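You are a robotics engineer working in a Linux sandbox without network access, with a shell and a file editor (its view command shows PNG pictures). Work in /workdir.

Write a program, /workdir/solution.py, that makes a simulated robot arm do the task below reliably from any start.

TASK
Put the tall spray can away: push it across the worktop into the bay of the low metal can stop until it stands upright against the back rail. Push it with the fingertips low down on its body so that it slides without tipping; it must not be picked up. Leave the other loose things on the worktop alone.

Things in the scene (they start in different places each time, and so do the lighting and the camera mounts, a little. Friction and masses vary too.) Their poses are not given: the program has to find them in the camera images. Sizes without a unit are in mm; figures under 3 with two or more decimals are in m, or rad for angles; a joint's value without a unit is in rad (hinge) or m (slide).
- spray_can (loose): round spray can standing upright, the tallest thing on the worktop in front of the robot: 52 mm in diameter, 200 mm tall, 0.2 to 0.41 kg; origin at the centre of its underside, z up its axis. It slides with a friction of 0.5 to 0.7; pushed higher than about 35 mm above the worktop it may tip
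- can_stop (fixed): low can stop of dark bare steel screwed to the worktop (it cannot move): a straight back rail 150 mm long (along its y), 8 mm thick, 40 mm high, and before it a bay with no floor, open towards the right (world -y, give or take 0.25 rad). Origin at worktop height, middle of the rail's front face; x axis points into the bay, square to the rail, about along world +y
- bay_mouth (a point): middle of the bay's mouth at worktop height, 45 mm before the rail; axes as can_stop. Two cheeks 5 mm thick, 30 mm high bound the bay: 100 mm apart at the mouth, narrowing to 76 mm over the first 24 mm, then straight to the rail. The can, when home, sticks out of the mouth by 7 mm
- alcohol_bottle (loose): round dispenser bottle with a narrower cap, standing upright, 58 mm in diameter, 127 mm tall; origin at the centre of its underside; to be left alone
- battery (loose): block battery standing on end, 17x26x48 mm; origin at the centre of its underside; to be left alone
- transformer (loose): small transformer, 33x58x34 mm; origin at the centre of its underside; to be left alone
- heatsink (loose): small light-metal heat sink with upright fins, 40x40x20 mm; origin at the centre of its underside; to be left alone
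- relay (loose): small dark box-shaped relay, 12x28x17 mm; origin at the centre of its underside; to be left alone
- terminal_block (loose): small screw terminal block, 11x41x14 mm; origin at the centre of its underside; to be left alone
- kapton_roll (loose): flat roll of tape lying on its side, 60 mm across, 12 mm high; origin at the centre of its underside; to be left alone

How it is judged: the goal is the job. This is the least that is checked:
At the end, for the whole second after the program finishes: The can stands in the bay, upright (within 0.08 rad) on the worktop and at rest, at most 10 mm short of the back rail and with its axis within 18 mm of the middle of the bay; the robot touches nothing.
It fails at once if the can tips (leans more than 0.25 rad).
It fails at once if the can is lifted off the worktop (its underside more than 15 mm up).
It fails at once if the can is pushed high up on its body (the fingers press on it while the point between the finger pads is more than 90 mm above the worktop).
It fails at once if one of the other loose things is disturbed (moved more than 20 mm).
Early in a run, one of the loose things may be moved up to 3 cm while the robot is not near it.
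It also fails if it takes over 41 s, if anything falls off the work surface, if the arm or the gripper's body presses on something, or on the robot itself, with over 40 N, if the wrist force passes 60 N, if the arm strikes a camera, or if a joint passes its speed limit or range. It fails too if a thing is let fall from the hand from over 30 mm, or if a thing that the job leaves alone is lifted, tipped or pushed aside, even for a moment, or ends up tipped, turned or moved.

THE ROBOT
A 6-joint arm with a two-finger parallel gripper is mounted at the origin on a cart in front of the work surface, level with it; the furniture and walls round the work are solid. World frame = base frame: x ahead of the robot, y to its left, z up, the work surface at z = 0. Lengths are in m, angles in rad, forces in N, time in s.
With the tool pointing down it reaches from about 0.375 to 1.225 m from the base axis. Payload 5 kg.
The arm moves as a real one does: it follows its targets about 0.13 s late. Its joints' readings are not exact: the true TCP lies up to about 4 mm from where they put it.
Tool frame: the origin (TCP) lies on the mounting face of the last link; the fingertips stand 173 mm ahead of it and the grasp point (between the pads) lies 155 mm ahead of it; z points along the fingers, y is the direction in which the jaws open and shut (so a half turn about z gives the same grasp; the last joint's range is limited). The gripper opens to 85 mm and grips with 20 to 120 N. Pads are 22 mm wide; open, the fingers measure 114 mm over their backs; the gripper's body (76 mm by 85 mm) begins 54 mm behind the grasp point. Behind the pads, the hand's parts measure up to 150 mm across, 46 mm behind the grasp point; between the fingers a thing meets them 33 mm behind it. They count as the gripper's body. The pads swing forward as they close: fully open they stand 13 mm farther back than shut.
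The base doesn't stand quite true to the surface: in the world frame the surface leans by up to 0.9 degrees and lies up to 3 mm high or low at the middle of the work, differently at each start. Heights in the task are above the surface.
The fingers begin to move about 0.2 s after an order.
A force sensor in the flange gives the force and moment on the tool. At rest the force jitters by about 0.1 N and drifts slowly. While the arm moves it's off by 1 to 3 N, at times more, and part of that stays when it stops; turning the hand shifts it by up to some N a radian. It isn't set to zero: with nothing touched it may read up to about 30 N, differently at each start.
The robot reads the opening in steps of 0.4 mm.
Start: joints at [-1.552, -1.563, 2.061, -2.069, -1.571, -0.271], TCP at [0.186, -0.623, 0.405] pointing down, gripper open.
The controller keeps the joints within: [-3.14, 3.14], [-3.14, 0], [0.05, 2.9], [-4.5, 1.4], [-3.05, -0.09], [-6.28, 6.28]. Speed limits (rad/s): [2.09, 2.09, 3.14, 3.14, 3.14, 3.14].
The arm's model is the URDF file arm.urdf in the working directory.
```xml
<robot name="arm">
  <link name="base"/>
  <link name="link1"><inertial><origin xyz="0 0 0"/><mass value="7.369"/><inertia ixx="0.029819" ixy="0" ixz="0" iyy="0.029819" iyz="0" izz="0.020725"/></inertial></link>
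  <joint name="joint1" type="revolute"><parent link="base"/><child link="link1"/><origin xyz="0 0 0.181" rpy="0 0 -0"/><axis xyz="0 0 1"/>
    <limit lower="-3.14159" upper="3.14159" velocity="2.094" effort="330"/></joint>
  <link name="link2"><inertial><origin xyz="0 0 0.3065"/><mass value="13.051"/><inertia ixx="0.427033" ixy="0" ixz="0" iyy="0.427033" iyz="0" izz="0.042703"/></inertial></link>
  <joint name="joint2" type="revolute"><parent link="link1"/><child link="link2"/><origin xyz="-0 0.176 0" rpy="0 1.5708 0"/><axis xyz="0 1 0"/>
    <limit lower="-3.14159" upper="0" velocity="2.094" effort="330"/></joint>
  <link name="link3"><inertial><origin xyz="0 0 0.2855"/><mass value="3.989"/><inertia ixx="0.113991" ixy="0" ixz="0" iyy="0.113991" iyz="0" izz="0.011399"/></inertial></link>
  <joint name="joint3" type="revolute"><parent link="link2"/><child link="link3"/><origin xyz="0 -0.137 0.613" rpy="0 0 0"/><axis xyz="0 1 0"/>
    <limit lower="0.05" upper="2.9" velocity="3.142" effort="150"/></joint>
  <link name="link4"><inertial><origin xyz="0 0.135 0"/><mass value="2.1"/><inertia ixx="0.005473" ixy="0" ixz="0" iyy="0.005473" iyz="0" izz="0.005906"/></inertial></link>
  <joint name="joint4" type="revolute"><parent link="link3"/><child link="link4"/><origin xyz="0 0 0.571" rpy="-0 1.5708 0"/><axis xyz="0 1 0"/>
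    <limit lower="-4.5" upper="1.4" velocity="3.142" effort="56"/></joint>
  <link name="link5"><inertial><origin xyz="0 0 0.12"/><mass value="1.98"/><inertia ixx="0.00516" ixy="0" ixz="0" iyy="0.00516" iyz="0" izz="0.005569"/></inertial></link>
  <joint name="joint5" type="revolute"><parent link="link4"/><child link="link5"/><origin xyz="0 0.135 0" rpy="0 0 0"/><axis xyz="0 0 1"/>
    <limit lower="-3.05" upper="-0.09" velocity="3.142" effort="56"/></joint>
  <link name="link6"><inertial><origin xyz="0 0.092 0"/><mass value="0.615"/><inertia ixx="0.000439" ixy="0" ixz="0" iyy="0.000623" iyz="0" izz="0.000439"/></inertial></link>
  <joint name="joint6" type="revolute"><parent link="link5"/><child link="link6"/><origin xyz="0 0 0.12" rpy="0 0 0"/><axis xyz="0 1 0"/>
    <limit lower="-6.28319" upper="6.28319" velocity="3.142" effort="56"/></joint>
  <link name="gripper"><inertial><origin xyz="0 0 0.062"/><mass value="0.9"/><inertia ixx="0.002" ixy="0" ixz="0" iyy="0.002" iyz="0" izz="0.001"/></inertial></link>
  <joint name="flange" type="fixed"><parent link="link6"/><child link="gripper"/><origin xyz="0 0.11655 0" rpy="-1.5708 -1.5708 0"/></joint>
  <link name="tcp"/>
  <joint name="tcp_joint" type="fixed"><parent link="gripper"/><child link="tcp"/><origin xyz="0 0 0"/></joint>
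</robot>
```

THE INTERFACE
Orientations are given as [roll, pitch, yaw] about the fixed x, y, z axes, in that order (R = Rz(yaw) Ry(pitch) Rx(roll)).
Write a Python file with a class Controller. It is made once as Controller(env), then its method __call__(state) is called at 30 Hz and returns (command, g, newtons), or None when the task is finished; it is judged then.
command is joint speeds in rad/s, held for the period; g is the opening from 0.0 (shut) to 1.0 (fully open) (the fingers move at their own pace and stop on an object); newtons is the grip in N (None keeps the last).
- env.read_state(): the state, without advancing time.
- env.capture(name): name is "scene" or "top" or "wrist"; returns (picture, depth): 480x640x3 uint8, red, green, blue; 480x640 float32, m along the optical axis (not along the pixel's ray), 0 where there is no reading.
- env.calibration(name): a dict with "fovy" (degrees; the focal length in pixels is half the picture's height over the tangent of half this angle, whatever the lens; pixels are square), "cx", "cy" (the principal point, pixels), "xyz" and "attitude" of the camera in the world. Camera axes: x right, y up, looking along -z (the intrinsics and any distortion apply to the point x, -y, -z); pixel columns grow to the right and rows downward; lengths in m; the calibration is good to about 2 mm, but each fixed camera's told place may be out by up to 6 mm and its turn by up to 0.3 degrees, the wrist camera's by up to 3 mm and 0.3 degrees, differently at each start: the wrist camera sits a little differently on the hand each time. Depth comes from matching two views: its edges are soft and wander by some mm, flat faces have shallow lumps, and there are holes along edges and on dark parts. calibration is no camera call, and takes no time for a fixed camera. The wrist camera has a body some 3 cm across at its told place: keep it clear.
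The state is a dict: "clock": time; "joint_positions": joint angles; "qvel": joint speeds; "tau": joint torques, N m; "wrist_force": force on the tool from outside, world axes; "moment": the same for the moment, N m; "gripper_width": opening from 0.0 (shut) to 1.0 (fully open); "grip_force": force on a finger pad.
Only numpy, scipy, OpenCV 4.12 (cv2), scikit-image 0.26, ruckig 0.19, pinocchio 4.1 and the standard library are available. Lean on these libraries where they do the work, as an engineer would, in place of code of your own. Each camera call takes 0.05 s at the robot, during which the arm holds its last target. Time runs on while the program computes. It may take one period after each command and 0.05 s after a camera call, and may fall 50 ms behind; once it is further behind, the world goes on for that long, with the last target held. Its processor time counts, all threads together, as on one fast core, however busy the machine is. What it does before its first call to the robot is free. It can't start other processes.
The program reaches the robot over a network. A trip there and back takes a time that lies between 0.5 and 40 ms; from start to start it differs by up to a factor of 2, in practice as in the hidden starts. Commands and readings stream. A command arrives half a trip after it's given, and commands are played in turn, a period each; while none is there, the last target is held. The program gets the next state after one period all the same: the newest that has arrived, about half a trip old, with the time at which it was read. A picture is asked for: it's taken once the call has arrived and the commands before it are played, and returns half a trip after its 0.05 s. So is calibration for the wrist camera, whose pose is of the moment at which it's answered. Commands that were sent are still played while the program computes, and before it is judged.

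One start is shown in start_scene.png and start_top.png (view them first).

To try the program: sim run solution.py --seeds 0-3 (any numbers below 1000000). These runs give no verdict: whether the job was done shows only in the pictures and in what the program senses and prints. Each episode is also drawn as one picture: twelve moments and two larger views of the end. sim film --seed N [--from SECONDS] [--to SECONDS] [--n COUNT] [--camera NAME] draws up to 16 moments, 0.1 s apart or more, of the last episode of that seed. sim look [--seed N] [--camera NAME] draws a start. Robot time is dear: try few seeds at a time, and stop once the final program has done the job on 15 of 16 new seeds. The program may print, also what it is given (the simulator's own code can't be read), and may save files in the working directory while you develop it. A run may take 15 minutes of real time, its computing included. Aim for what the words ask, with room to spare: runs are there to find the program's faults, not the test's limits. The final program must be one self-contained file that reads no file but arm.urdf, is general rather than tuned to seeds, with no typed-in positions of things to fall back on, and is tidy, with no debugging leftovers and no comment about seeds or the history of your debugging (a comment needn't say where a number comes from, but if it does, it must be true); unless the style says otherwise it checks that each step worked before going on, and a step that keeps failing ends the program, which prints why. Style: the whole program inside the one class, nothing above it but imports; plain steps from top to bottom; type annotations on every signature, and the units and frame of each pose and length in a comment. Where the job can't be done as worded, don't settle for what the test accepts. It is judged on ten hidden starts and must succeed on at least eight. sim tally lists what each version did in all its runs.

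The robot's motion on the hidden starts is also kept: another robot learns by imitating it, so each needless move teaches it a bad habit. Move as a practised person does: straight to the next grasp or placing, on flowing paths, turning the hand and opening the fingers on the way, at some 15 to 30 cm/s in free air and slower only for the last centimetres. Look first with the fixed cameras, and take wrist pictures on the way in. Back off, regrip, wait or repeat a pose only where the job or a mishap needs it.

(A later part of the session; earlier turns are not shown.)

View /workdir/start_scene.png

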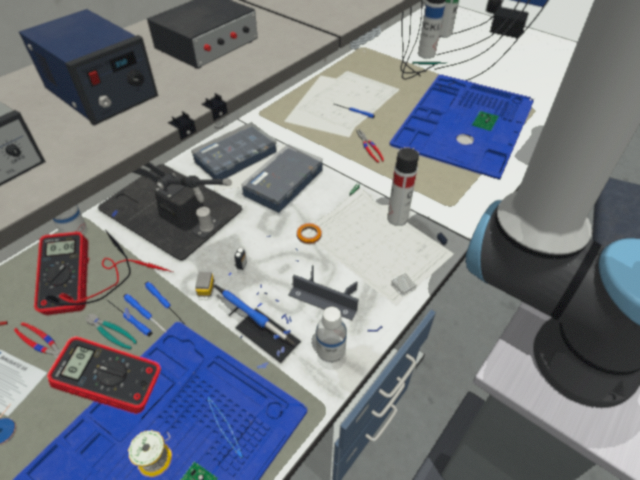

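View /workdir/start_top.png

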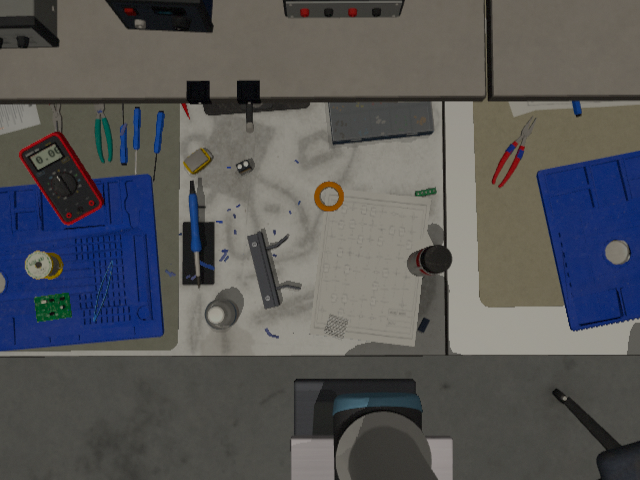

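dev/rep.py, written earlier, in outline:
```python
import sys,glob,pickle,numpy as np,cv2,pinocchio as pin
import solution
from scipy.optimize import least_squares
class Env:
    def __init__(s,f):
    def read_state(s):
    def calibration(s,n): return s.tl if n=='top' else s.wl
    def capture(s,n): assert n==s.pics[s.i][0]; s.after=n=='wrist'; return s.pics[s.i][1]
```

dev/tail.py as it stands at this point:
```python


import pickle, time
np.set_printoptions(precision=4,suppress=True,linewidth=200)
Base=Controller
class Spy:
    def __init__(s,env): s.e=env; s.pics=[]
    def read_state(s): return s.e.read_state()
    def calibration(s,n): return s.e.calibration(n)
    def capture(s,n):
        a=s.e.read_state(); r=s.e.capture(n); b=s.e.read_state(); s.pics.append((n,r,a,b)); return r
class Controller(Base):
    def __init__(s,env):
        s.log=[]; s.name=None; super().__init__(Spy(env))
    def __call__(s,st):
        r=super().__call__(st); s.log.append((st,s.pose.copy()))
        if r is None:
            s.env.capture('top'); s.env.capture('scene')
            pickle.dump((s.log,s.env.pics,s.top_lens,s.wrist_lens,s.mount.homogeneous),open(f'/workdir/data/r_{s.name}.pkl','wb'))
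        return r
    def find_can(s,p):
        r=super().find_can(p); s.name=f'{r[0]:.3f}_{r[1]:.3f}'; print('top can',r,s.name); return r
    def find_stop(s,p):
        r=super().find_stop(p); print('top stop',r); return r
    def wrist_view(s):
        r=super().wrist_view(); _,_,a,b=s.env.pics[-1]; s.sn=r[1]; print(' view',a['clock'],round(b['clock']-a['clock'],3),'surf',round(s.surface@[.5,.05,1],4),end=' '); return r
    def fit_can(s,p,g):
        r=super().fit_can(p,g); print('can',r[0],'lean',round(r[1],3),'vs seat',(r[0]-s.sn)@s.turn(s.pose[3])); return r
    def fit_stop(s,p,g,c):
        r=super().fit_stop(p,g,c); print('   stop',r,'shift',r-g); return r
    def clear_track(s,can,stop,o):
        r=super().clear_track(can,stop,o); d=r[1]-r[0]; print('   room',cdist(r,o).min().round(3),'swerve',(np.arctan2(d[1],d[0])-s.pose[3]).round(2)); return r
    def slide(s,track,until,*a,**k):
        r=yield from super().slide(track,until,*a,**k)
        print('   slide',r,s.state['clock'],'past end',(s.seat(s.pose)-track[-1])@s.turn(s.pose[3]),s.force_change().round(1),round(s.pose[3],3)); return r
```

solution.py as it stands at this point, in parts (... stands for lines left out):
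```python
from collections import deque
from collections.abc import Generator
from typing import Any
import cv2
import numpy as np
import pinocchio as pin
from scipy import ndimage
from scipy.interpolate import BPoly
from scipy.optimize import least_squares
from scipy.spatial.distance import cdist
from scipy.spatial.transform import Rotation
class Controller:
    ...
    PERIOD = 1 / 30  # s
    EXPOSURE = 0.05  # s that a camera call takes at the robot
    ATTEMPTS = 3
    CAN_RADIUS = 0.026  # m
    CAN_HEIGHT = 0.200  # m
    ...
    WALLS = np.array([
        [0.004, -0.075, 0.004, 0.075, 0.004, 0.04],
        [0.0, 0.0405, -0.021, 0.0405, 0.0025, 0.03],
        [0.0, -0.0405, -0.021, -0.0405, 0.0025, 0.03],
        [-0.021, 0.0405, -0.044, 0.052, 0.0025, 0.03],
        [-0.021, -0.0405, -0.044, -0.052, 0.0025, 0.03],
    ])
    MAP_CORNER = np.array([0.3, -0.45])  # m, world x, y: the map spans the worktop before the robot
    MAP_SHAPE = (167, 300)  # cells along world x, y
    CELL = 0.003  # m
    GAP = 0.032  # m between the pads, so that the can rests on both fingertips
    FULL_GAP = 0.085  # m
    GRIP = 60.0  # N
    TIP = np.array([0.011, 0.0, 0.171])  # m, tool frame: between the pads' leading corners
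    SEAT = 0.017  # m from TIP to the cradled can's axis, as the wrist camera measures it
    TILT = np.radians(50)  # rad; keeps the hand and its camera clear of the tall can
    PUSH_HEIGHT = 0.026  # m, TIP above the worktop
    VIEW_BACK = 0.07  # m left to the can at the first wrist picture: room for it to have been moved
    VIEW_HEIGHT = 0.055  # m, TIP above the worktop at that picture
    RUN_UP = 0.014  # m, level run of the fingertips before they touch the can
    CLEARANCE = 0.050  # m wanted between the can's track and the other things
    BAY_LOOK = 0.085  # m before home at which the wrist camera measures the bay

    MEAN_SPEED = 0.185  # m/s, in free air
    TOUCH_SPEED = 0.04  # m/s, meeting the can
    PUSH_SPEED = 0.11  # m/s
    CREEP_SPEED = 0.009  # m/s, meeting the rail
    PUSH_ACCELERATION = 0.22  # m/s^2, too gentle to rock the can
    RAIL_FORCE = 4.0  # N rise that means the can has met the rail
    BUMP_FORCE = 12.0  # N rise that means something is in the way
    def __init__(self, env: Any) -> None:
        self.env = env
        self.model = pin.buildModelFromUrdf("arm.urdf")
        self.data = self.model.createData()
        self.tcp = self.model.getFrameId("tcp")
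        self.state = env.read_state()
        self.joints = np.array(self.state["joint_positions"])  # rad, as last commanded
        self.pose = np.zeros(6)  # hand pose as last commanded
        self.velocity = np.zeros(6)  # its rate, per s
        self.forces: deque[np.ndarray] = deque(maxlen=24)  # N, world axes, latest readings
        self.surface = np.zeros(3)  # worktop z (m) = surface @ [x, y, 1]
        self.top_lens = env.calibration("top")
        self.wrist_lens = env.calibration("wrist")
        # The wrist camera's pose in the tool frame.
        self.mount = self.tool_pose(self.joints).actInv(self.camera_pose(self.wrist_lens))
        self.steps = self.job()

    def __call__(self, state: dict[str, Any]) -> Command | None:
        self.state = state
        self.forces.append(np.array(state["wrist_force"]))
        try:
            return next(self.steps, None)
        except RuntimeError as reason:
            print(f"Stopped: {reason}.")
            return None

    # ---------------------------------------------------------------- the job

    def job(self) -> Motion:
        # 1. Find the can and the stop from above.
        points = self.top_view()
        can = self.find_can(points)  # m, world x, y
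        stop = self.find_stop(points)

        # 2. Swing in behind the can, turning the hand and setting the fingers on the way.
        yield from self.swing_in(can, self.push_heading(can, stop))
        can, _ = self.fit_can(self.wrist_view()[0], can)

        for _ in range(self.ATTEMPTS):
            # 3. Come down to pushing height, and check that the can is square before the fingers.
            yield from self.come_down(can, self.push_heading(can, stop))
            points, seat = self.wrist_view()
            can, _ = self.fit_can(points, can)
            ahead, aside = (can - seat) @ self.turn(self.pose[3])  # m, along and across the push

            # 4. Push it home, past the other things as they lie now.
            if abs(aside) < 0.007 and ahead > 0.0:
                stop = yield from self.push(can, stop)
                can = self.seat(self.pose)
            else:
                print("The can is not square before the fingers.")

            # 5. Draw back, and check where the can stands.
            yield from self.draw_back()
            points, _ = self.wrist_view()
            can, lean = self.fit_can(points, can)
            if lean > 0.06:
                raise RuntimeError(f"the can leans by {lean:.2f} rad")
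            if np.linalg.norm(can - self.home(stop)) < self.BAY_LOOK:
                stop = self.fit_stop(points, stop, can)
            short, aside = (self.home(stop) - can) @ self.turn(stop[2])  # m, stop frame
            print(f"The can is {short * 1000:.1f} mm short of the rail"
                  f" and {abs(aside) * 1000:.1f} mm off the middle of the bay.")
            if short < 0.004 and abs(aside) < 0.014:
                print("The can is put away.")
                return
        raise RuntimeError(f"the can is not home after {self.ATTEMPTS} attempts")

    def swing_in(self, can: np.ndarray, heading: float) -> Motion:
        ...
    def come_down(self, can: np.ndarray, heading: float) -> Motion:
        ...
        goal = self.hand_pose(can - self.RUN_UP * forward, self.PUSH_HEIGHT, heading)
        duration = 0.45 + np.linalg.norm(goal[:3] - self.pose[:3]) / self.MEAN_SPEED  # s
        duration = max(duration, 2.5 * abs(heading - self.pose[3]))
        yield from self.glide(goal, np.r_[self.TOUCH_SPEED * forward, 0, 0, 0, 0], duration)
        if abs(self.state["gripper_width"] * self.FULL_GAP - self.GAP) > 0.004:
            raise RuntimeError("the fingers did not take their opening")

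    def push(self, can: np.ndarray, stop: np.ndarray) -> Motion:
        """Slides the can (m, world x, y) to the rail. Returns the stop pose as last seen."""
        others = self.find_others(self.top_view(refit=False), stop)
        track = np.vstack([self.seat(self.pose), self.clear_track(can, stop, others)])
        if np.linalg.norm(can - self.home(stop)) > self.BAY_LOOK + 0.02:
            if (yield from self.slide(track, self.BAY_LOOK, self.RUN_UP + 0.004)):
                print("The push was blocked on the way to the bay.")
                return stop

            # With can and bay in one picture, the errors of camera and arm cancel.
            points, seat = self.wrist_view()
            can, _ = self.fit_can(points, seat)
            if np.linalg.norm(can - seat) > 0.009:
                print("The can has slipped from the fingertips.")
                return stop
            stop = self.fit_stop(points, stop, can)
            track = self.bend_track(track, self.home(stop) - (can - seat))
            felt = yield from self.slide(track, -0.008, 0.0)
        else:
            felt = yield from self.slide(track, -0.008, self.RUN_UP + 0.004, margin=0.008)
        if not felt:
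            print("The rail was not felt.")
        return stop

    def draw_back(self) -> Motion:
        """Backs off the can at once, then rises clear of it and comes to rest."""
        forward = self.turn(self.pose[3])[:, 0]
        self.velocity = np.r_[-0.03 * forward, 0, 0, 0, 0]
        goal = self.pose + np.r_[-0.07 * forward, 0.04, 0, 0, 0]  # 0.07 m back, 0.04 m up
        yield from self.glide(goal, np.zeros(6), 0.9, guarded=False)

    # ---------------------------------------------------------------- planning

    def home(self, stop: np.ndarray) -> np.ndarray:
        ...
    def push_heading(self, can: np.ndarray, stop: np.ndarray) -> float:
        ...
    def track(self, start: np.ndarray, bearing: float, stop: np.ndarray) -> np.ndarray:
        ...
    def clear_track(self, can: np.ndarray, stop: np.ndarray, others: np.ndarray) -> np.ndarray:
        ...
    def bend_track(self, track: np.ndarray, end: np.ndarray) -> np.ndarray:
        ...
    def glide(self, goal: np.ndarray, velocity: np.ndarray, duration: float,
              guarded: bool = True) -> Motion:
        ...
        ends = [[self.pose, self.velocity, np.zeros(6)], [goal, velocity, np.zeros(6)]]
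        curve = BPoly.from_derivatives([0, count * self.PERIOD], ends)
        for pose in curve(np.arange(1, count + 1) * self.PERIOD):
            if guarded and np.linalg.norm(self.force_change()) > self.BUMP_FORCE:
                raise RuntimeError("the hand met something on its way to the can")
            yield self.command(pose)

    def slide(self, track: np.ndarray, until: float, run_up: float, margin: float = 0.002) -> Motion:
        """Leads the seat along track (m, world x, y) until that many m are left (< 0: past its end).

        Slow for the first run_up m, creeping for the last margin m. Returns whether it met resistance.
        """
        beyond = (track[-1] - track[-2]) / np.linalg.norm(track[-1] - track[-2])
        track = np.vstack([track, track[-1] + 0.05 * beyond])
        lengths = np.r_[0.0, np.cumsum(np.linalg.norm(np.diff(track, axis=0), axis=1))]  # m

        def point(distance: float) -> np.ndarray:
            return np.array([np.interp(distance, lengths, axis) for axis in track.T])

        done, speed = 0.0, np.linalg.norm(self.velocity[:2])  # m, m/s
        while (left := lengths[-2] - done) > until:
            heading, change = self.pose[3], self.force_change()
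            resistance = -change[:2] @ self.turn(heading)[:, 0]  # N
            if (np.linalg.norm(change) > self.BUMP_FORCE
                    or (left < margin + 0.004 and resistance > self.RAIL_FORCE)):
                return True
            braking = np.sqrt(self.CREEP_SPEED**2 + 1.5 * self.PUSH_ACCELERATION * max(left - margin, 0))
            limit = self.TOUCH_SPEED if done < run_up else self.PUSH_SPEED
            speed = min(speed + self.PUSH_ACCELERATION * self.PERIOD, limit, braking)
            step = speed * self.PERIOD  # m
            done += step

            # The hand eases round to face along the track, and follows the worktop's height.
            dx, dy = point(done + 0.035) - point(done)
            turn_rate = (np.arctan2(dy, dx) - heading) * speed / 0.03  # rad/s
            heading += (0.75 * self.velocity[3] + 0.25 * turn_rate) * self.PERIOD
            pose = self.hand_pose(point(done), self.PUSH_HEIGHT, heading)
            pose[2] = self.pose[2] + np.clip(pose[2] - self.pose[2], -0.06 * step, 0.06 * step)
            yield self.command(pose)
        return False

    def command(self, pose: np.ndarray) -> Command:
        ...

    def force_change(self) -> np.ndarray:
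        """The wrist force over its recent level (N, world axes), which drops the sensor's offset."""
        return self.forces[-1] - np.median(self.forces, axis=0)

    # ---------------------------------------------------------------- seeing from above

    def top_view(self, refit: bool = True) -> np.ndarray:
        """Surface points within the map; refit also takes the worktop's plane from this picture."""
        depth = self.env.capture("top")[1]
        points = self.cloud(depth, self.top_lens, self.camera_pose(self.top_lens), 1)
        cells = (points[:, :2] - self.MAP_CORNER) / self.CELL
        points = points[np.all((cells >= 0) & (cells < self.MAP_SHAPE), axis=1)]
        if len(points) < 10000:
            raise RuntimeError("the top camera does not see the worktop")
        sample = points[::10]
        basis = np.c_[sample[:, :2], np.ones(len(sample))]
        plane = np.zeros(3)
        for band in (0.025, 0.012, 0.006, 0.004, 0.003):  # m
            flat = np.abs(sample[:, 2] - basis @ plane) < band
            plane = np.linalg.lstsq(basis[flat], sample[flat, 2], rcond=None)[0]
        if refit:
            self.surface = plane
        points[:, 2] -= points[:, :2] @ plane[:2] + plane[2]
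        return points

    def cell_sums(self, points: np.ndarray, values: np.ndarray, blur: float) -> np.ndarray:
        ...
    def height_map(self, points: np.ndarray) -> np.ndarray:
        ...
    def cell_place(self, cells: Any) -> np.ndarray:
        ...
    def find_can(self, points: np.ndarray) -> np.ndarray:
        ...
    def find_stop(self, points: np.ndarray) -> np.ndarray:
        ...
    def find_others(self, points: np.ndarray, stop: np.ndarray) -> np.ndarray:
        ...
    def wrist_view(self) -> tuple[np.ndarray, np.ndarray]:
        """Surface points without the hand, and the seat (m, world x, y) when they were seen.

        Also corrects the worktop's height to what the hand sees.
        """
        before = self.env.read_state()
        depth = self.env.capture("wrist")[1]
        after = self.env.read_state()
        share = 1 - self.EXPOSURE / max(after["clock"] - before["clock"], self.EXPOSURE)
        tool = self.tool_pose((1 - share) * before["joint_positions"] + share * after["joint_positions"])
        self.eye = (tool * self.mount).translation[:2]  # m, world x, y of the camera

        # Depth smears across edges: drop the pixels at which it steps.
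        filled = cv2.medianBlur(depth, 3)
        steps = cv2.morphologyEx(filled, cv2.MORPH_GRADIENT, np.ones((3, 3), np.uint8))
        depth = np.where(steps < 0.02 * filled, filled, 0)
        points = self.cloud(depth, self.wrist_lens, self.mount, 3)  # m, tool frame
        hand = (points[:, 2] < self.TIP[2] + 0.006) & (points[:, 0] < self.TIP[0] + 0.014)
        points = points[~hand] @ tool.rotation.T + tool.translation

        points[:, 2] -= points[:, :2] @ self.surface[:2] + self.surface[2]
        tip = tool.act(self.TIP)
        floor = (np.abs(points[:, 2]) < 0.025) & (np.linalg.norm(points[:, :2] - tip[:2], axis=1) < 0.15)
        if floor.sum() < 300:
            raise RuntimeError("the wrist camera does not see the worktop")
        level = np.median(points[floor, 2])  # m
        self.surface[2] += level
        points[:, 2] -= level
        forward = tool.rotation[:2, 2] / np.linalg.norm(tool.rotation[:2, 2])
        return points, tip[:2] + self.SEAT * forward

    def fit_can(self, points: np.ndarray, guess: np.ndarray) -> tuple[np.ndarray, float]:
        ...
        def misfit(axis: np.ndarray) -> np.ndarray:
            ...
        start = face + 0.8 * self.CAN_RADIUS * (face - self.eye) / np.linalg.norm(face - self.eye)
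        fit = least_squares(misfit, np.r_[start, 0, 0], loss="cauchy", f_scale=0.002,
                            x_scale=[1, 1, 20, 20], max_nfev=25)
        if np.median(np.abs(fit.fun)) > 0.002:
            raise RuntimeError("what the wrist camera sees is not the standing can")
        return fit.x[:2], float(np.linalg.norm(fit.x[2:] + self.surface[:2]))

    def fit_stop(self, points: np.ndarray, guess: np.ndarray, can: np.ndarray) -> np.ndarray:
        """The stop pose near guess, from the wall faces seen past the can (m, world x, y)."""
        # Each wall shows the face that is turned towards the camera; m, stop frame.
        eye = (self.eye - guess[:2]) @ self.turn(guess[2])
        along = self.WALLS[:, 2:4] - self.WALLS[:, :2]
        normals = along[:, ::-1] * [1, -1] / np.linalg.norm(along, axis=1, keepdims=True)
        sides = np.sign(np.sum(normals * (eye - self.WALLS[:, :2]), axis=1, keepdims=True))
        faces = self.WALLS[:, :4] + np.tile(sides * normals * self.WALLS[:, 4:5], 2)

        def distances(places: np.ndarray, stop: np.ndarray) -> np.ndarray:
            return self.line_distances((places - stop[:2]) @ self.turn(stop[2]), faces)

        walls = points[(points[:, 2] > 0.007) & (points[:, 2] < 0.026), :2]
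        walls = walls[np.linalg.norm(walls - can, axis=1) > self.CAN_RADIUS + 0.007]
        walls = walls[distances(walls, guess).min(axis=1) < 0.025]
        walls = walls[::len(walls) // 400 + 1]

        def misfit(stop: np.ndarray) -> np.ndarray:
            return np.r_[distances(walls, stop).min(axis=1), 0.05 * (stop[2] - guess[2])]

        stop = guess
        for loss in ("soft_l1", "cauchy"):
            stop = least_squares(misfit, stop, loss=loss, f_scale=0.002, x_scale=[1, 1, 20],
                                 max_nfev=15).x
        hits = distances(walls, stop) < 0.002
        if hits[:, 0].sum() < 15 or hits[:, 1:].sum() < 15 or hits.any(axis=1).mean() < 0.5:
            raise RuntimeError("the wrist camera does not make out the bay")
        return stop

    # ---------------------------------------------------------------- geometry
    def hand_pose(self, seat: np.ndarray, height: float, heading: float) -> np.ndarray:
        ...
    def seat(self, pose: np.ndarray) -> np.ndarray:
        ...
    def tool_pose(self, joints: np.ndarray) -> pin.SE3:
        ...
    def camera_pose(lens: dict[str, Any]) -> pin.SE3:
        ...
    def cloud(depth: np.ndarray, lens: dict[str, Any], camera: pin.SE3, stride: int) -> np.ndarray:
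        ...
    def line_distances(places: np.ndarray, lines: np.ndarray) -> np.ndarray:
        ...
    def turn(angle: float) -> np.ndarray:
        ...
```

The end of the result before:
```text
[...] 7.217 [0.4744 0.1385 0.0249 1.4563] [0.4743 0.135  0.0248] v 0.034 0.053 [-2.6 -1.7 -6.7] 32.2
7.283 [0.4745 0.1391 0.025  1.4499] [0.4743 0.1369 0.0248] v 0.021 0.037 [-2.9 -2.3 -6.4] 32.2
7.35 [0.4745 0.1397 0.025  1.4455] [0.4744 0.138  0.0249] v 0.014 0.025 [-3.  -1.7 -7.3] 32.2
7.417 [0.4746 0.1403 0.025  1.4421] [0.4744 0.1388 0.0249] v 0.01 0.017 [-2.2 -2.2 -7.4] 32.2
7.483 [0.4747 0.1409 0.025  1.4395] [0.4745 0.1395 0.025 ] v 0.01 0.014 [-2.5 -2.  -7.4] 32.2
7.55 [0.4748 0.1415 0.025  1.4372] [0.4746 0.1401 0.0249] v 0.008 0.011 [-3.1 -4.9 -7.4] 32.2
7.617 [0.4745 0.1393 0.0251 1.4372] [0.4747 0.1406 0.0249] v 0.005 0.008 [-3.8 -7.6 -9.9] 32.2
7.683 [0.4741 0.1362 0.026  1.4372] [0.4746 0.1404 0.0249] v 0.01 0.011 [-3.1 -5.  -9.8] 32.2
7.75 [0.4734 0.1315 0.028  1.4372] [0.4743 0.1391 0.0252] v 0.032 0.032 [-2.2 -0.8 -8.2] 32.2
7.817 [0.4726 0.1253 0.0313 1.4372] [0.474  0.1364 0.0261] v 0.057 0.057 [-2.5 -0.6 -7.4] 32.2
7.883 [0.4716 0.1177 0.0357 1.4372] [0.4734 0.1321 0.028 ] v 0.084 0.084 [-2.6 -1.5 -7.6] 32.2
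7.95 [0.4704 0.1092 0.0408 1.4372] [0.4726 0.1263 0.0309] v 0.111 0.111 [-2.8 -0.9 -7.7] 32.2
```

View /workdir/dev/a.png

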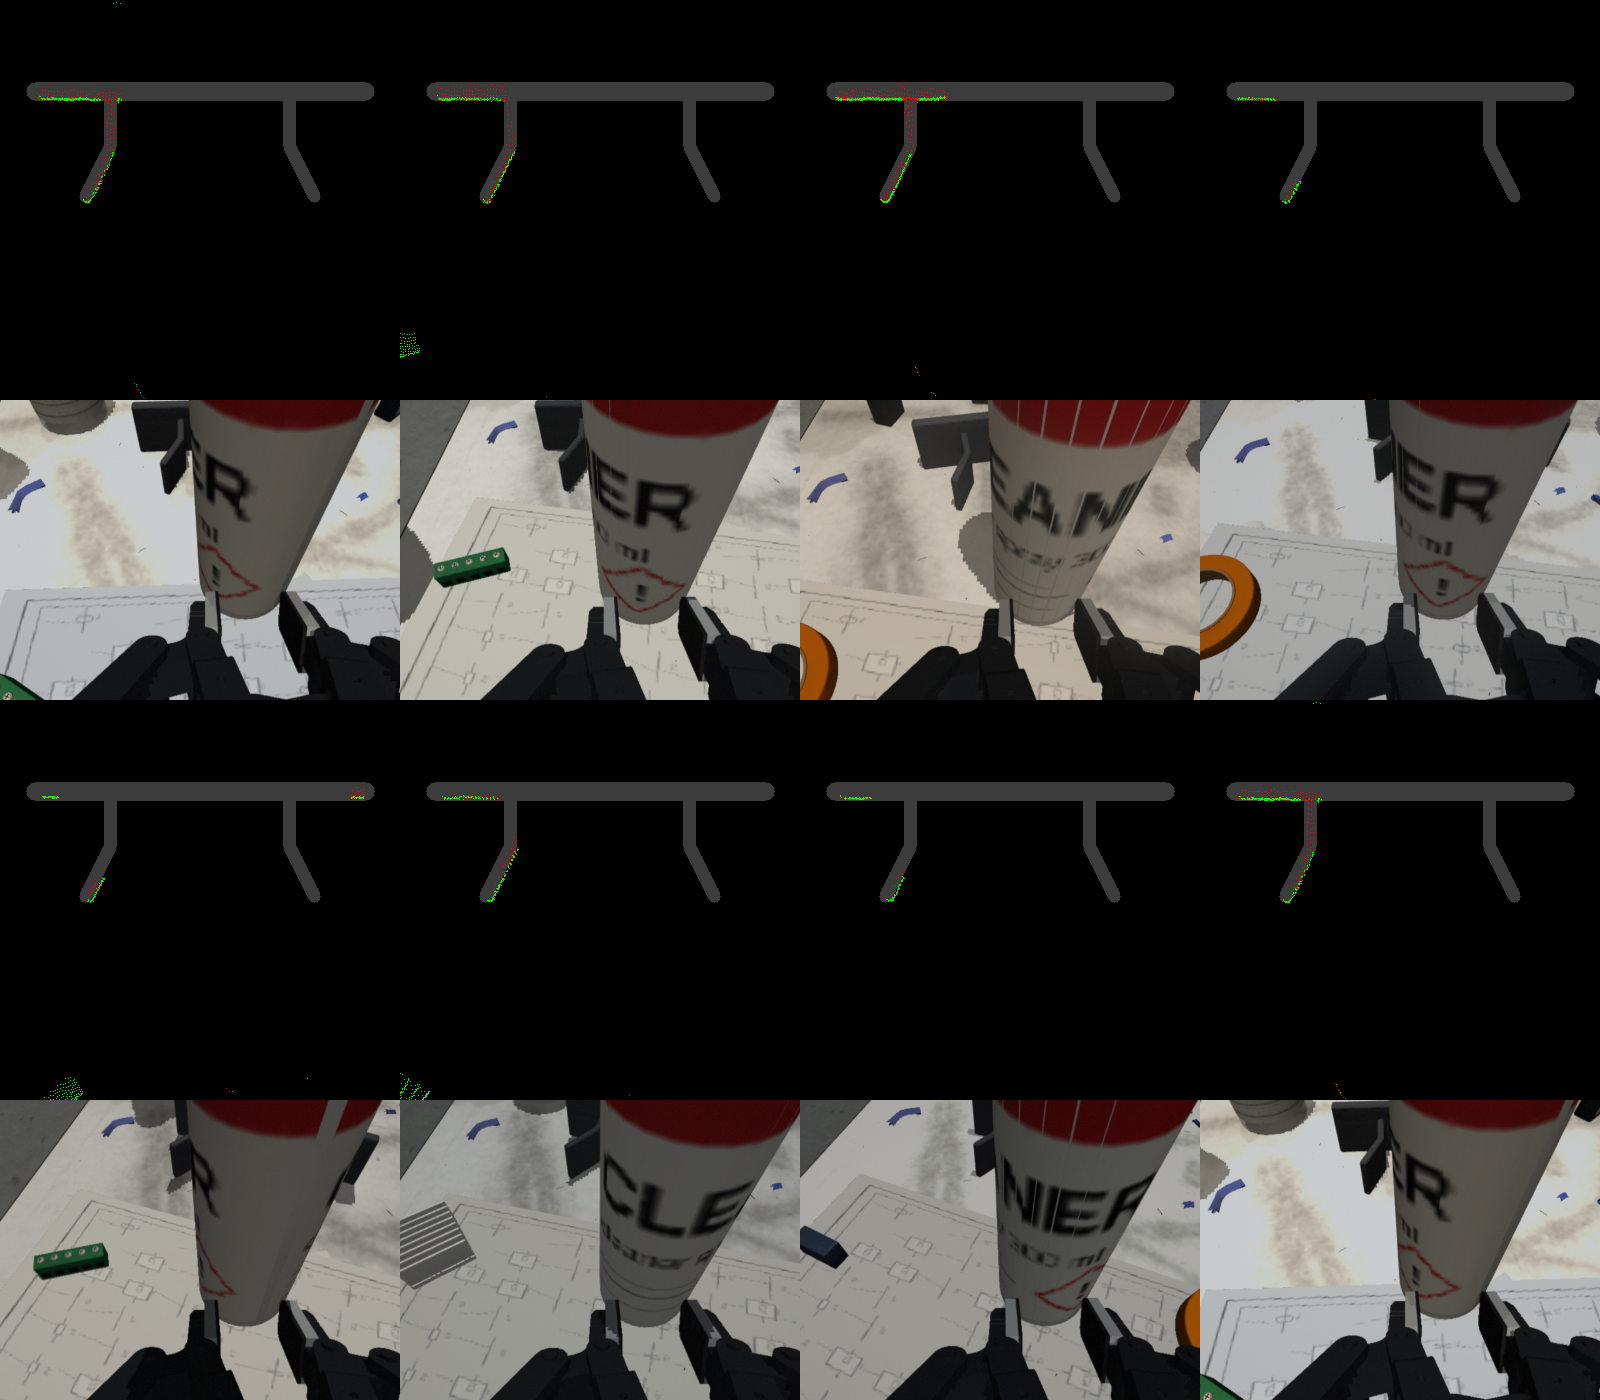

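```bash
cd /workdir; cat > dev/tr.py <<'E'
import sys; sys.path[:0]=['dev']
from rep import *
for f in sorted(glob.glob('data/r_*.pkl')):
    e,c=load(f); P=c.top_view(); stop=c.find_stop(P)
    w=[i for i,p in enumerate(e.pics) if p[0]=='wrist']
    e.i=w[-1]; P,seat=c.wrist_view(); can,_=c.fit_can(P,c.home(stop)); fin=c.fit_stop(P,stop,can)
    e.i=w[1]; P,seat=c.wrist_view(); can,_=c.fit_can(P,seat)
    e.i=w[1]+1; P=c.top_view(False); tc=c.find_can(P[np.linalg.norm(P[:,:2]-can,axis=1)<.05])
    print(f,((c.home(stop)-c.home(fin))*1000).round(1),((c.home(stop)+can-tc-c.home(fin))*1000).round(1))
E
python dev/tr.py
```

```text
data/r_0.456_-0.094.pkl [-3.5  1.9] [ 1.  -2.1]
data/r_0.456_-0.095.pkl [-1.3 -0.9] [ 4.9 -0.3]
data/r_0.478_-0.089.pkl [-2.1 11.6] [-0.8  1.1]
data/r_0.493_-0.094.pkl [-4.9  0.6] [ 4.6 -3.9]
data/r_0.502_-0.056.pkl [5.1 7. ] [7.7 1.6]
data/r_0.527_-0.037.pkl [7.4 4.1] [ 7.9 -0.7]
data/r_0.532_-0.076.pkl [-0.   3.3] [4.3 1.5]
```

```bash
cd /workdir; python - <<'E'
s=open('solution.py').read()
def rep(a,b):
    global s
    assert s.count(a)==1,a
    s=s.replace(a,b)
rep('BAY_LOOK = 0.085','BAY_LOOK = 0.055')
a=s.index('    def push(self'); b=s.index('    def draw_back')
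s=s[:a]+'''    def push(self, can: np.ndarray, stop: np.ndarray) -> Motion:
        """Slides the can (m, world x, y) to the rail. Returns the stop pose as last seen."""
        others = self.find_others(self.top_view()[0], stop)
        track = np.vstack([self.seat(self.pose), self.clear_track(can, stop, others)])
        run_up = np.linalg.norm(track[1] - track[0]) + 0.004  # m, until the can is under way
        doubt = 0.012  # m by which the rail may be nearer or farther than the track's end

        if np.linalg.norm(can - self.home(stop)) > self.BAY_LOOK + 0.02:
            if (yield from self.slide(track, run_up, doubt, self.BAY_LOOK)):
                print("The push was blocked on the way to the bay.")
                return stop

            # With can and bay in one picture, the errors of camera and arm cancel.
            points, seat = self.wrist_view()
            can, _ = self.fit_can(points, seat)
            if np.linalg.norm(can - seat) > 0.010:
                print("The can has slipped from the fingertips.")
                return stop
            seen = self.fit_stop(points, stop, can)
            if seen is not None:
                stop, doubt = seen, 0.002
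            track, run_up = self.bend_track(track, self.home(stop) - (can - seat)), 0.0

        if not (yield from self.slide(track, run_up, doubt, -doubt - 0.008)):
            print("The rail was not felt.")
        return stop

'''+s[b:]
rep('''    def slide(self, track: np.ndarray, until: float, run_up: float, margin: float = 0.002) -> Motion:
        """Leads the seat along track (m, world x, y) until that many m are left (< 0: past its end).

        Slow for the first run_up m, creeping for the last margin m. Returns whether it met resistance.
        """''','''    def slide(self, track: np.ndarray, run_up: float, creep: float, until: float) -> Motion:
        """Leads the seat along track (m, world x, y). Returns whether resistance ended the move.

        It is slow for the first run_up m, creeps from creep m before the track's end, and goes
        on until that many m are left (below 0: past the end).
        """''')
rep('left < margin + 0.004','left < creep + 0.006')
rep('max(left - margin, 0)','max(left - creep, 0)')
rep('track[-1] + 0.05 * beyond','track[-1] + 0.15 * beyond')
rep('point(done + 0.035)','point(done + 0.12)')
rep('to face along the track,','to face the track ahead,')
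rep('''        points = self.top_view()
''','''        points, self.surface = self.top_view()
''')
rep('''    def top_view(self, refit: bool = True) -> np.ndarray:
        """Surface points within the map; refit also takes the worktop's plane from this picture."""''','''    def top_view(self) -> tuple[np.ndarray, np.ndarray]:
        """Surface points within the map, and the worktop's plane: z (m) = plane @ [x, y, 1]."""''')
rep('''        if refit:
            self.surface = plane
''','')
rep('''plane[2]
        return points
''','''plane[2]
        return points, plane
''')
rep('''            if np.linalg.norm(can - self.home(stop)) < self.BAY_LOOK:
                stop = self.fit_stop(points, stop, can)
''','''            if np.linalg.norm(can - self.home(stop)) < 0.04:
                stop = self.fit_stop(points, stop, can)
                if stop is None:
                    raise RuntimeError("the wrist camera does not make out the bay")
''')
rep('''can: np.ndarray) -> np.ndarray:
        """The stop pose near guess, from the wall faces seen past the can (m, world x, y)."""''','''can: np.ndarray) -> np.ndarray | None:
        """The stop pose near guess, from the walls seen past the can (m, world x, y), if enough are."""''')
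rep('''        walls = walls[::len(walls) // 400 + 1]

        def misfit(stop: np.ndarray) -> np.ndarray:
            return np.r_[distances(walls, stop).min(axis=1), 0.05 * (stop[2] - guess[2])]
''','''        if len(walls) < 40:
            return None
        walls = walls[::len(walls) // 400 + 1]

        def misfit(stop: np.ndarray) -> np.ndarray:
            # The guessed yaw is given some weight, as the can may hide most of the rail.
            return np.r_[distances(walls, stop).min(axis=1), np.full(60, 0.04 * (stop[2] - guess[2]))]
''')
rep('''            raise RuntimeError("the wrist camera does not make out the bay")
        return stop

    # ---''','''            return None
        return stop

    # ---''')
rep('''        self.top_lens =''','''        self.eye = np.zeros(2)  # m, world x, y of the wrist camera at its latest picture
        self.top_lens =''')
rep("[:2]  # m, world x, y of the camera","[:2]")
open('solution.py','w').write(s)
E
sed -i 's/P=c.top_view();/P,c.surface=c.top_view();/' dev/rep.py; python dev/rep.py
sed -i "s/r,'shift',r-g)/r,'shift',None if r is None else r-g)/" dev/tail.py
mkdir -p old; mv data/r_* old/; cat solution.py dev/tail.py > dev/t.py; sim run dev/t.py --seeds 2,4,6-9
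```

```text
data/r_0.456_-0.094.pkl top yaw err -0.012 mid err [-0.7331 -0.2756] -0.014
data/r_0.456_-0.095.pkl top yaw err -0.014 mid err [-0.7666 -0.0165] -0.015
data/r_0.478_-0.089.pkl top yaw err -0.016 mid err [-0.3133  0.676 ] -0.01
data/r_0.493_-0.094.pkl top yaw err -0.005 mid err [-0.3351  0.0091] -0.009
data/r_0.502_-0.056.pkl top yaw err -0.034 mid err [ 0.8903 -1.4843] -0.0
data/r_0.527_-0.037.pkl top yaw err -0.032 mid err [-1.4025 -1.1255] -0.03
data/r_0.532_-0.076.pkl top yaw err -0.029 mid err [-1.7124 -1.2714] -0.031
seed 2: ran (10.17 s, 0.08 s of it while the program computed)
  peaks (forces smoothed over 0.04 s; joint_speed as a share of its limit): {'wrist_N': 8.03, 'joint_speed': 0.45}
  printed:
    top can [ 0.5017 -0.0557] 0.502_-0.056
    top stop [0.4875 0.1875 1.3308]
     view 3.475 0.05 surf -0.0018 can [ 0.5201 -0.052 ] lean 0.016 vs seat [ 0.082  -0.0192]
     view 4.3583 0.05 surf -0.0016 can [ 0.5205 -0.0517] lean 0.017 vs seat [ 0.019  -0.0014]
       room 0.084 swerve 0.0
       slide False 6.5 past end [-0.0528 -0.0009] [-0.2 -0.4  0.2] 1.508
     view 6.5 0.05 surf -0.0024 can [0.4816 0.095 ] lean 0.032 vs seat [-0.0013 -0.001 ]
       stop [0.4825 0.1791 1.338 ] shift [-0.005  -0.0084  0.0072]
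       slide True 7.8167 past end [ 0.0037 -0.0001] [-1.2 -4.9 -2.2] 1.39
     view 8.7167 0.05 surf -0.0024 can [0.4766 0.1552] lean 0.018 vs seat [ 0.0644 -0.0007]
       stop [0.4814 0.1807 1.3653] shift [-0.0011  0.0016  0.0273]
    The can is 0.0 mm short of the rail and 0.5 mm off the middle of the bay.
    The can is put away.
seed 4: ran (10.37 s, 0.08 s of it while the program computed)
  peaks (forces smoothed over 0.04 s; joint_speed as a share of its limit): {'wrist_N': 7.04, 'joint_speed': 0.47}
  printed:
    top can [ 0.4928 -0.0935] 0.493_-0.094
    top stop [0.5175 0.2025 1.3608]
     view 3.2333 0.058 surf 0.0023 can [ 0.5228 -0.1053] lean 0.018 vs seat [ 0.0703 -0.0305]
     view 4.0917 0.05 surf 0.0032 can [ 0.5229 -0.1063] lean 0.017 vs seat [ 0.0174 -0.0016]
       room 0.077 swerve 0.0
       slide False 6.7917 past end [-0.052  -0.0003] [-0.6  0.  -0.9] 1.446
     view 6.7917 0.05 surf 0.0025 can [0.5064 0.1146] lean 0.018 vs seat [ 0.0024 -0.0005]
       stop [0.5222 0.2015 1.3585] shift [ 0.0047 -0.001  -0.0023]
       slide True 8.0083 past end [ 0.0025 -0.    ] [-1.1 -4.   0.4] 1.349
     view 8.9083 0.05 surf 0.0025 can [0.5169 0.1768] lean 0.018 vs seat [ 0.0685 -0.0001]
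       stop [0.5223 0.2018 1.3658] shift [0.0001 0.0004 0.0073]
    The can is -0.4 mm short of the rail and 0.2 mm off the middle of the bay.
    The can is put away.
seed 6: ran (10.46 s, 0.07 s of it while the program computed)
  peaks (forces smoothed over 0.04 s; joint_speed as a share of its limit): {'wrist_N': 8.57, 'joint_speed': 0.44}
  printed:
    top can [ 0.5321 -0.0756] 0.532_-0.076
    top stop [0.4995 0.1875 1.4808]
     view 3.4917 0.058 surf 0.0046 can [ 0.5603 -0.076 ] lean 0.011 vs seat [ 0.0744 -0.0277]
     view 4.35 0.05 surf 0.0052 can [ 0.5613 -0.0754] lean 0.014 vs seat [ 0.0187 -0.0027]
       room 0.071 swerve 0.0
       slide False 6.75 past end [-0.0512 -0.0006] [ 0.   0.8 -0.3] 1.614
     view 6.75 0.05 surf 0.0052 can [0.5041 0.0962] lean 0.013 vs seat [-0.0014 -0.0014]
       stop [0.4997 0.1828 1.4863] shift [ 0.0002 -0.0047  0.0055]
       slide True 8.1 past end [ 0.0038 -0.    ] [-1.6 -6.1  1. ] 1.511
     view 9.0 0.058 surf 0.0052 can [0.4973 0.1582] lean 0.015 vs seat [ 0.0643 -0.0009]
       stop [0.4986 0.1841 1.5109] shift [-0.0011  0.0013  0.0246]
    The can is -0.1 mm short of the rail and 0.2 mm off the middle of the bay.
    The can is put away.
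seed 7: ran (10.17 s, 0.08 s of it while the program computed)
  peaks (forces smoothed over 0.04 s; joint_speed as a share of its limit): {'wrist_N': 6.32, 'joint_speed': 0.44}
  printed:
    top can [ 0.4792 -0.039 ] 0.479_-0.039
    top stop [0.5025 0.2325 1.4508]
     view 3.4333 0.058 surf 0.0015 can [ 0.4788 -0.0453] lean 0.024 vs seat [ 0.0752 -0.0003]
     view 4.2583 0.05 surf 0.0021 can [ 0.4793 -0.0461] lean 0.022 vs seat [ 0.0182 -0.0006]
       room 0.101 swerve 0.0
       slide False 6.6583 past end [-0.0542 -0.0001] [ 0.7 -0.1  0.7] 1.467
     view 6.6583 0.05 surf 0.0011 can [0.4925 0.1394] lean 0.034 vs seat [-0.0002  0.0002]
       stop [0.5014 0.2303 1.4451] shift [-0.0011 -0.0022 -0.0057]
       slide True 7.8083 past end [ 0.0017 -0.    ] [-0.5 -4.3 -0.7] 1.458
     view 8.7083 0.05 surf 0.0013 can [0.4977 0.204 ] lean 0.023 vs seat [0.0654 0.0008]
       stop [0.5018 0.2295 1.4412] shift [ 0.0004 -0.0008 -0.004 ]
    The can is -0.2 mm short of the rail and 0.7 mm off the middle of the bay.
    The can is put away.
seed 8: ran (10.82 s, 0.07 s of it while the program computed)
  peaks (forces smoothed over 0.04 s; joint_speed as a share of its limit): {'wrist_N': 8.89, 'joint_speed': 0.46}
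  printed:
    top can [ 0.521  -0.0996] 0.521_-0.100
    top stop [0.4875 0.2385 1.6908]
     view 3.2833 0.058 surf 0.0013 can [ 0.5254 -0.1002] lean 0.009 vs seat [ 0.0805 -0.0047]
     view 4.1417 0.05 surf 0.0014 can [ 0.5257 -0.0999] lean 0.011 vs seat [ 0.0193 -0.0005]
       room 0.081 swerve 0.0
       slide False 7.1417 past end [-0.0524  0.    ] [0.  0.2 0.3] 1.688
     view 7.1417 0.05 surf 0.0008 can [0.4981 0.1465] lean 0.011 vs seat [-0.001   0.0004]
       stop [0.4858 0.2354 1.6959] shift [-0.0017 -0.0031  0.0051]
       slide True 8.4583 past end [ 0.0033 -0.    ] [ 0.2 -6.3  1.7] 1.701
     view 9.3583 0.05 surf 0.0011 can [0.4887 0.2105] lean 0.011 vs seat [0.0645 0.0008]
       stop [0.4853 0.236  1.7147] shift [-0.0005  0.0006  0.0188]
    The can is -0.2 mm short of the rail and 0.3 mm off the middle of the bay.
    The can is put away.
seed 9: ran (9.92 s, 0.07 s of it while the program computed)
  peaks (forces smoothed over 0.04 s; joint_speed as a share of its limit): {'wrist_N': 8.27, 'joint_speed': 0.41}
  printed:
    top can [ 0.5202 -0.0279] 0.520_-0.028
    top stop [0.5265 0.1845 1.6908]
     view 3.5583 0.05 surf 0.002 can [ 0.5145 -0.041 ] lean 0.013 vs seat [0.0687 0.004 ]
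     view 4.3417 0.05 surf 0.002 can [ 0.5148 -0.0411] lean 0.013 vs seat [ 0.0186 -0.    ]
       room 0.092 swerve 0.0
       slide False 6.3083 past end [-0.052   0.0004] [-0.2  0.1  0.7] 1.609
     view 6.3083 0.058 surf 0.0018 can [0.5325 0.094 ] lean 0.014 vs seat [-0.0004 -0.0018]
       stop [0.52   0.1811 1.6974] shift [-0.0065 -0.0034  0.0066]
       slide True 7.5667 past end [ 0.0027 -0.    ] [ 0.2 -6.7 -0.3] 1.725
     view 8.4667 0.05 surf 0.002 can [0.5232 0.156 ] lean 0.014 vs seat [ 0.0652 -0.0015]
       stop [0.5199 0.1814 1.7108] shift [-0.0001  0.0002  0.0134]
    The can is -0.5 mm short of the rail and 0.3 mm off the middle of the bay.
    The can is put away.
seed 2 drawn, picture: /workdir/pics/film_24_2.png
seed 4 drawn, picture: /workdir/pics/film_24_4.png
seed 6 drawn, picture: /workdir/pics/film_24_6.png
seed 7 drawn, picture: /workdir/pics/film_24_7.png
seed 8 drawn, picture: /workdir/pics/film_24_8.png
seed 9 drawn, picture: /workdir/pics/film_24_9.png
6 run
```

```bash
cd /workdir; cat > dev/tr.py <<'E'
import sys; sys.path[:0]=['dev']
from rep import *
ls=solution.least_squares; last=[]
def spy(*a,**k):
    r=ls(*a,**k); last.append(r); return r
solution.least_squares=spy
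for f in sorted(glob.glob('data/r_*.pkl')):
    e,c=load(f); P,c.surface=c.top_view(); can=c.find_can(P); out=[]
    for e.i in [i for i,p in enumerate(e.pics) if p[0]=='wrist']:
        P,seat=c.wrist_view(); d=seat-c.eye; can,_=c.fit_can(P,seat+(.06*d/np.linalg.norm(d) if len(out) in(0,3) else 0)); out.append(((last[-1].x[2:]+c.surface[:2])*1000).round())
    P0=c.top_view; e.i=0; P,_=c.top_view(); st=c.find_stop(P); o0=c.find_others(P,st); e.i=len(e.pics)-2; o1=c.find_others(c.top_view()[0],st)
    print(f,*out,c.surface)
E
python dev/tr.py
```

View /workdir/pics/film_24_2.png

```text
data/r_0.479_-0.039.pkl [14. 20.] [11. 19.] [17. 29.] [12. 19.] [ 0.0129  0.0121 -0.0058]
data/r_0.493_-0.094.pkl [-18.   2.] [-17.   4.] [-16.   9.] [-16.   8.] [-0.0086 -0.003   0.007 ]
data/r_0.502_-0.056.pkl [-10.  13.] [-10.  13.] [-13.  30.] [-6. 17.] [ 0.0048  0.0105 -0.0053]
data/r_0.520_-0.028.pkl [-0. 13.] [-2. 13.] [-4. 14.] [-6. 13.] [-0.0088 -0.0072  0.0068]
data/r_0.521_-0.100.pkl [-1. -9.] [ -3. -10.] [ -5. -10.] [ -2. -11.] [-0.0044 -0.0022  0.0034]
data/r_0.532_-0.076.pkl [ -3. -10.] [ -7. -12.] [-9. -9.] [-13.  -7.] [-0.0081 -0.0014  0.0093]
```

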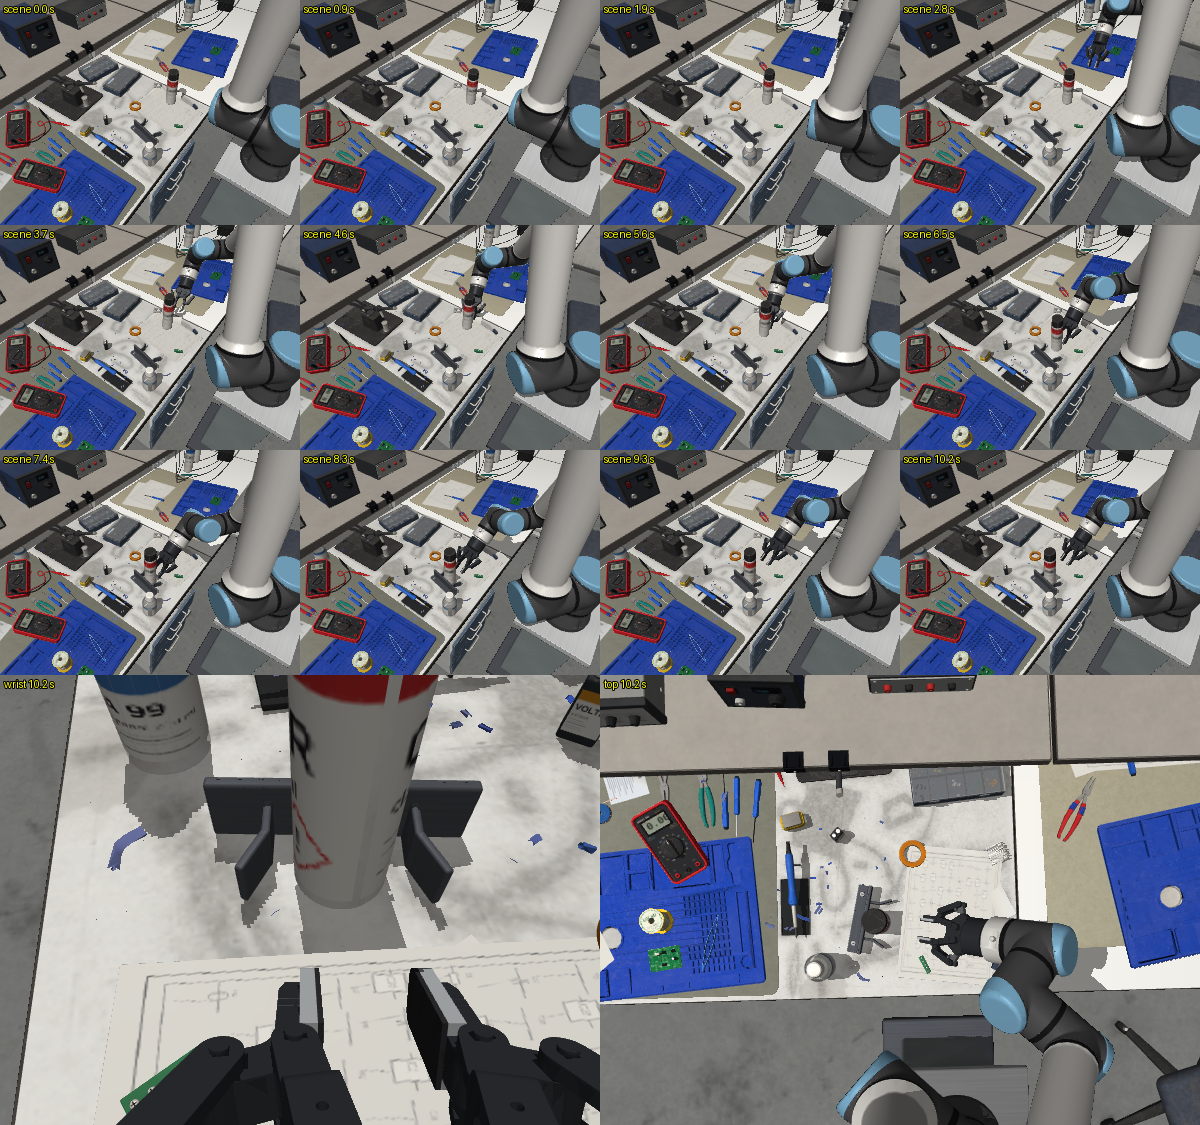

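```bash
cd /workdir; cat > dev/injA.py <<'E'

B2=Controller
class Controller(B2):
    # first look off by 12 mm sideways; then push ends 15 mm early
    n=0; m=0
    def fit_can(s,p,g):
        c,l=super().fit_can(p,g); s.n+=1
        return (c+[.012,0] if s.n==1 else c),l
    def slide(s,t,r,c,u):
        if u<0:
            s.m+=1
            if s.m==1: u=.012
        return (yield from super().slide(t,r,c,u))
E
cat > dev/injB.py <<'E'

B2=Controller
class Controller(B2):
    # phantom obstacle beside the track; bay not made out in mid push
    n=0
    def clear_track(s,can,stop,o):
        t=s.track(can,s.pose[3],stop); return super().clear_track(can,stop,np.vstack([o,t[22]+[-.028,0]]))
    def fit_stop(s,p,g,c):
        s.n+=1
        return None if s.n==1 else super().fit_stop(p,g,c)
E
cat solution.py dev/tail.py dev/injA.py > dev/tA.py; cat solution.py dev/tail.py dev/injB.py > dev/tB.py; sim run dev/tA.py --seeds 7; sim run dev/tB.py --seeds 1-2
```

```text
seed 7: ran (15.38 s, 0.08 s of it while the program computed)
  peaks (forces smoothed over 0.04 s; joint_speed as a share of its limit): {'wrist_N': 9.03, 'joint_speed': 0.44}
  printed:
    top can [ 0.4792 -0.039 ] 0.479_-0.039
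    top stop [0.5025 0.2325 1.4508]
     view 3.4333 0.058 surf 0.0015 can [ 0.4788 -0.0453] lean 0.024 vs seat [ 0.0752 -0.0003]
     view 4.2583 0.05 surf 0.0021 can [ 0.4794 -0.0461] lean 0.021 vs seat [0.0182 0.0106]
    The can is not square before the fingers.
     view 5.2083 0.05 surf 0.002 can [ 0.4791 -0.0463] lean 0.022 vs seat [0.0809 0.0119]
    The can is 253.6 mm short of the rail and 10.1 mm off the middle of the bay.
     view 6.1583 0.05 surf 0.0021 can [ 0.4791 -0.046 ] lean 0.022 vs seat [0.0206 0.0005]
       room 0.1 swerve 0.0
       slide False 8.5917 past end [-0.0538 -0.0001] [0.3 0.5 0.9] 1.466
     view 8.5917 0.05 surf 0.0011 can [0.4925 0.1398] lean 0.032 vs seat [-0.0002  0.0002]
       stop [0.5012 0.2303 1.4452] shift [-0.0013 -0.0022 -0.0056]
       slide False 9.075 past end [-0.0115 -0.0001] [0.  0.7 0.3] 1.462
    The rail was not felt.
     view 9.975 0.058 surf 0.0012 can [0.4958 0.1896] lean 0.027 vs seat [0.0642 0.0011]
       stop [0.5016 0.2296 1.4411] shift [ 0.0004 -0.0007 -0.0042]
    The can is 14.4 mm short of the rail and 0.6 mm off the middle of the bay.
     view 10.8333 0.05 surf 0.0012 can [0.496  0.1898] lean 0.022 vs seat [ 0.0206 -0.0001]
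       room 0.129 swerve 0.0
       slide True 13.0333 past end [0.0028 0.    ] [-1.7 -7.   0. ] 1.435
     view 13.9333 0.05 surf 0.0013 can [0.4974 0.204 ] lean 0.025 vs seat [0.065  0.0008]
       stop [0.5017 0.2295 1.4414] shift [ 0.0001 -0.0001  0.0003]
    The can is -0.1 mm short of the rail and 1.0 mm off the middle of the bay.
    The can is put away.
seed 7 drawn, picture: /workdir/pics/film_25_7.png
1 run
seed 1: ran (10.5 s, 0.08 s of it while the program computed)
  peaks (forces smoothed over 0.04 s; joint_speed as a share of its limit): {'wrist_N': 6.03, 'joint_speed': 0.47}
  printed:
    top can [ 0.478  -0.0888] 0.478_-0.089
    top stop [0.4935 0.2445 1.7808]
     view 3.2 0.058 surf 0.0014 can [ 0.5017 -0.1065] lean 0.007 vs seat [ 0.0681 -0.0265]
     view 4.025 0.05 surf 0.0015 can [ 0.5025 -0.1065] lean 0.007 vs seat [ 0.0184 -0.0023]
       room 0.043 swerve -0.38
       slide False 7.1583 past end [-0.0536 -0.0001] [-0.3  1.1 -0.3] 1.762
     view 7.1583 0.05 surf 0.0005 can [0.5102 0.1521] lean 0.007 vs seat [-0.0011  0.0015]
       slide True 8.1417 past end [-0.0092  0.    ] [ 0.7 -4.7  1.1] 1.765
     view 9.0417 0.058 surf 0.0007 can [0.501  0.2077] lean 0.01 vs seat [0.0646 0.0019]
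       stop [0.4951 0.2328 1.7991] shift [ 0.0016 -0.0117  0.0183]
    The can is -0.2 mm short of the rail and 0.0 mm off the middle of the bay.
    The can is put away.
seed 2: ran (10.24 s, 0.08 s of it while the program computed)
  peaks (forces smoothed over 0.04 s; joint_speed as a share of its limit): {'wrist_N': 8.0, 'joint_speed': 0.45}
  printed:
    top can [ 0.5017 -0.0557] 0.502_-0.056
    top stop [0.4875 0.1875 1.3308]
     view 3.475 0.05 surf -0.0018 can [ 0.5201 -0.052 ] lean 0.016 vs seat [ 0.082  -0.0192]
     view 4.3583 0.05 surf -0.0016 can [ 0.5205 -0.0517] lean 0.017 vs seat [ 0.019  -0.0014]
       room 0.037 swerve -0.38
       slide False 6.5 past end [-0.0523 -0.0016] [-0.2 -0.4  0.2] 1.564
     view 6.5 0.05 surf -0.0023 can [0.4866 0.0958] lean 0.031 vs seat [-0.0013 -0.0009]
       slide True 7.8833 past end [-0.0056  0.0001] [-1.2 -5.2 -2.8] 1.394
     view 8.7833 0.05 surf -0.0024 can [0.4795 0.1544] lean 0.018 vs seat [ 0.0643 -0.0005]
       stop [0.4816 0.1806 1.3622] shift [-0.0059 -0.0069  0.0314]
    The can is 0.1 mm short of the rail and 3.4 mm off the middle of the bay.
    The can is put away.
seed 1 drawn, picture: /workdir/pics/film_27_1.png
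seed 2 drawn, picture: /workdir/pics/film_27_2.png
2 run
```

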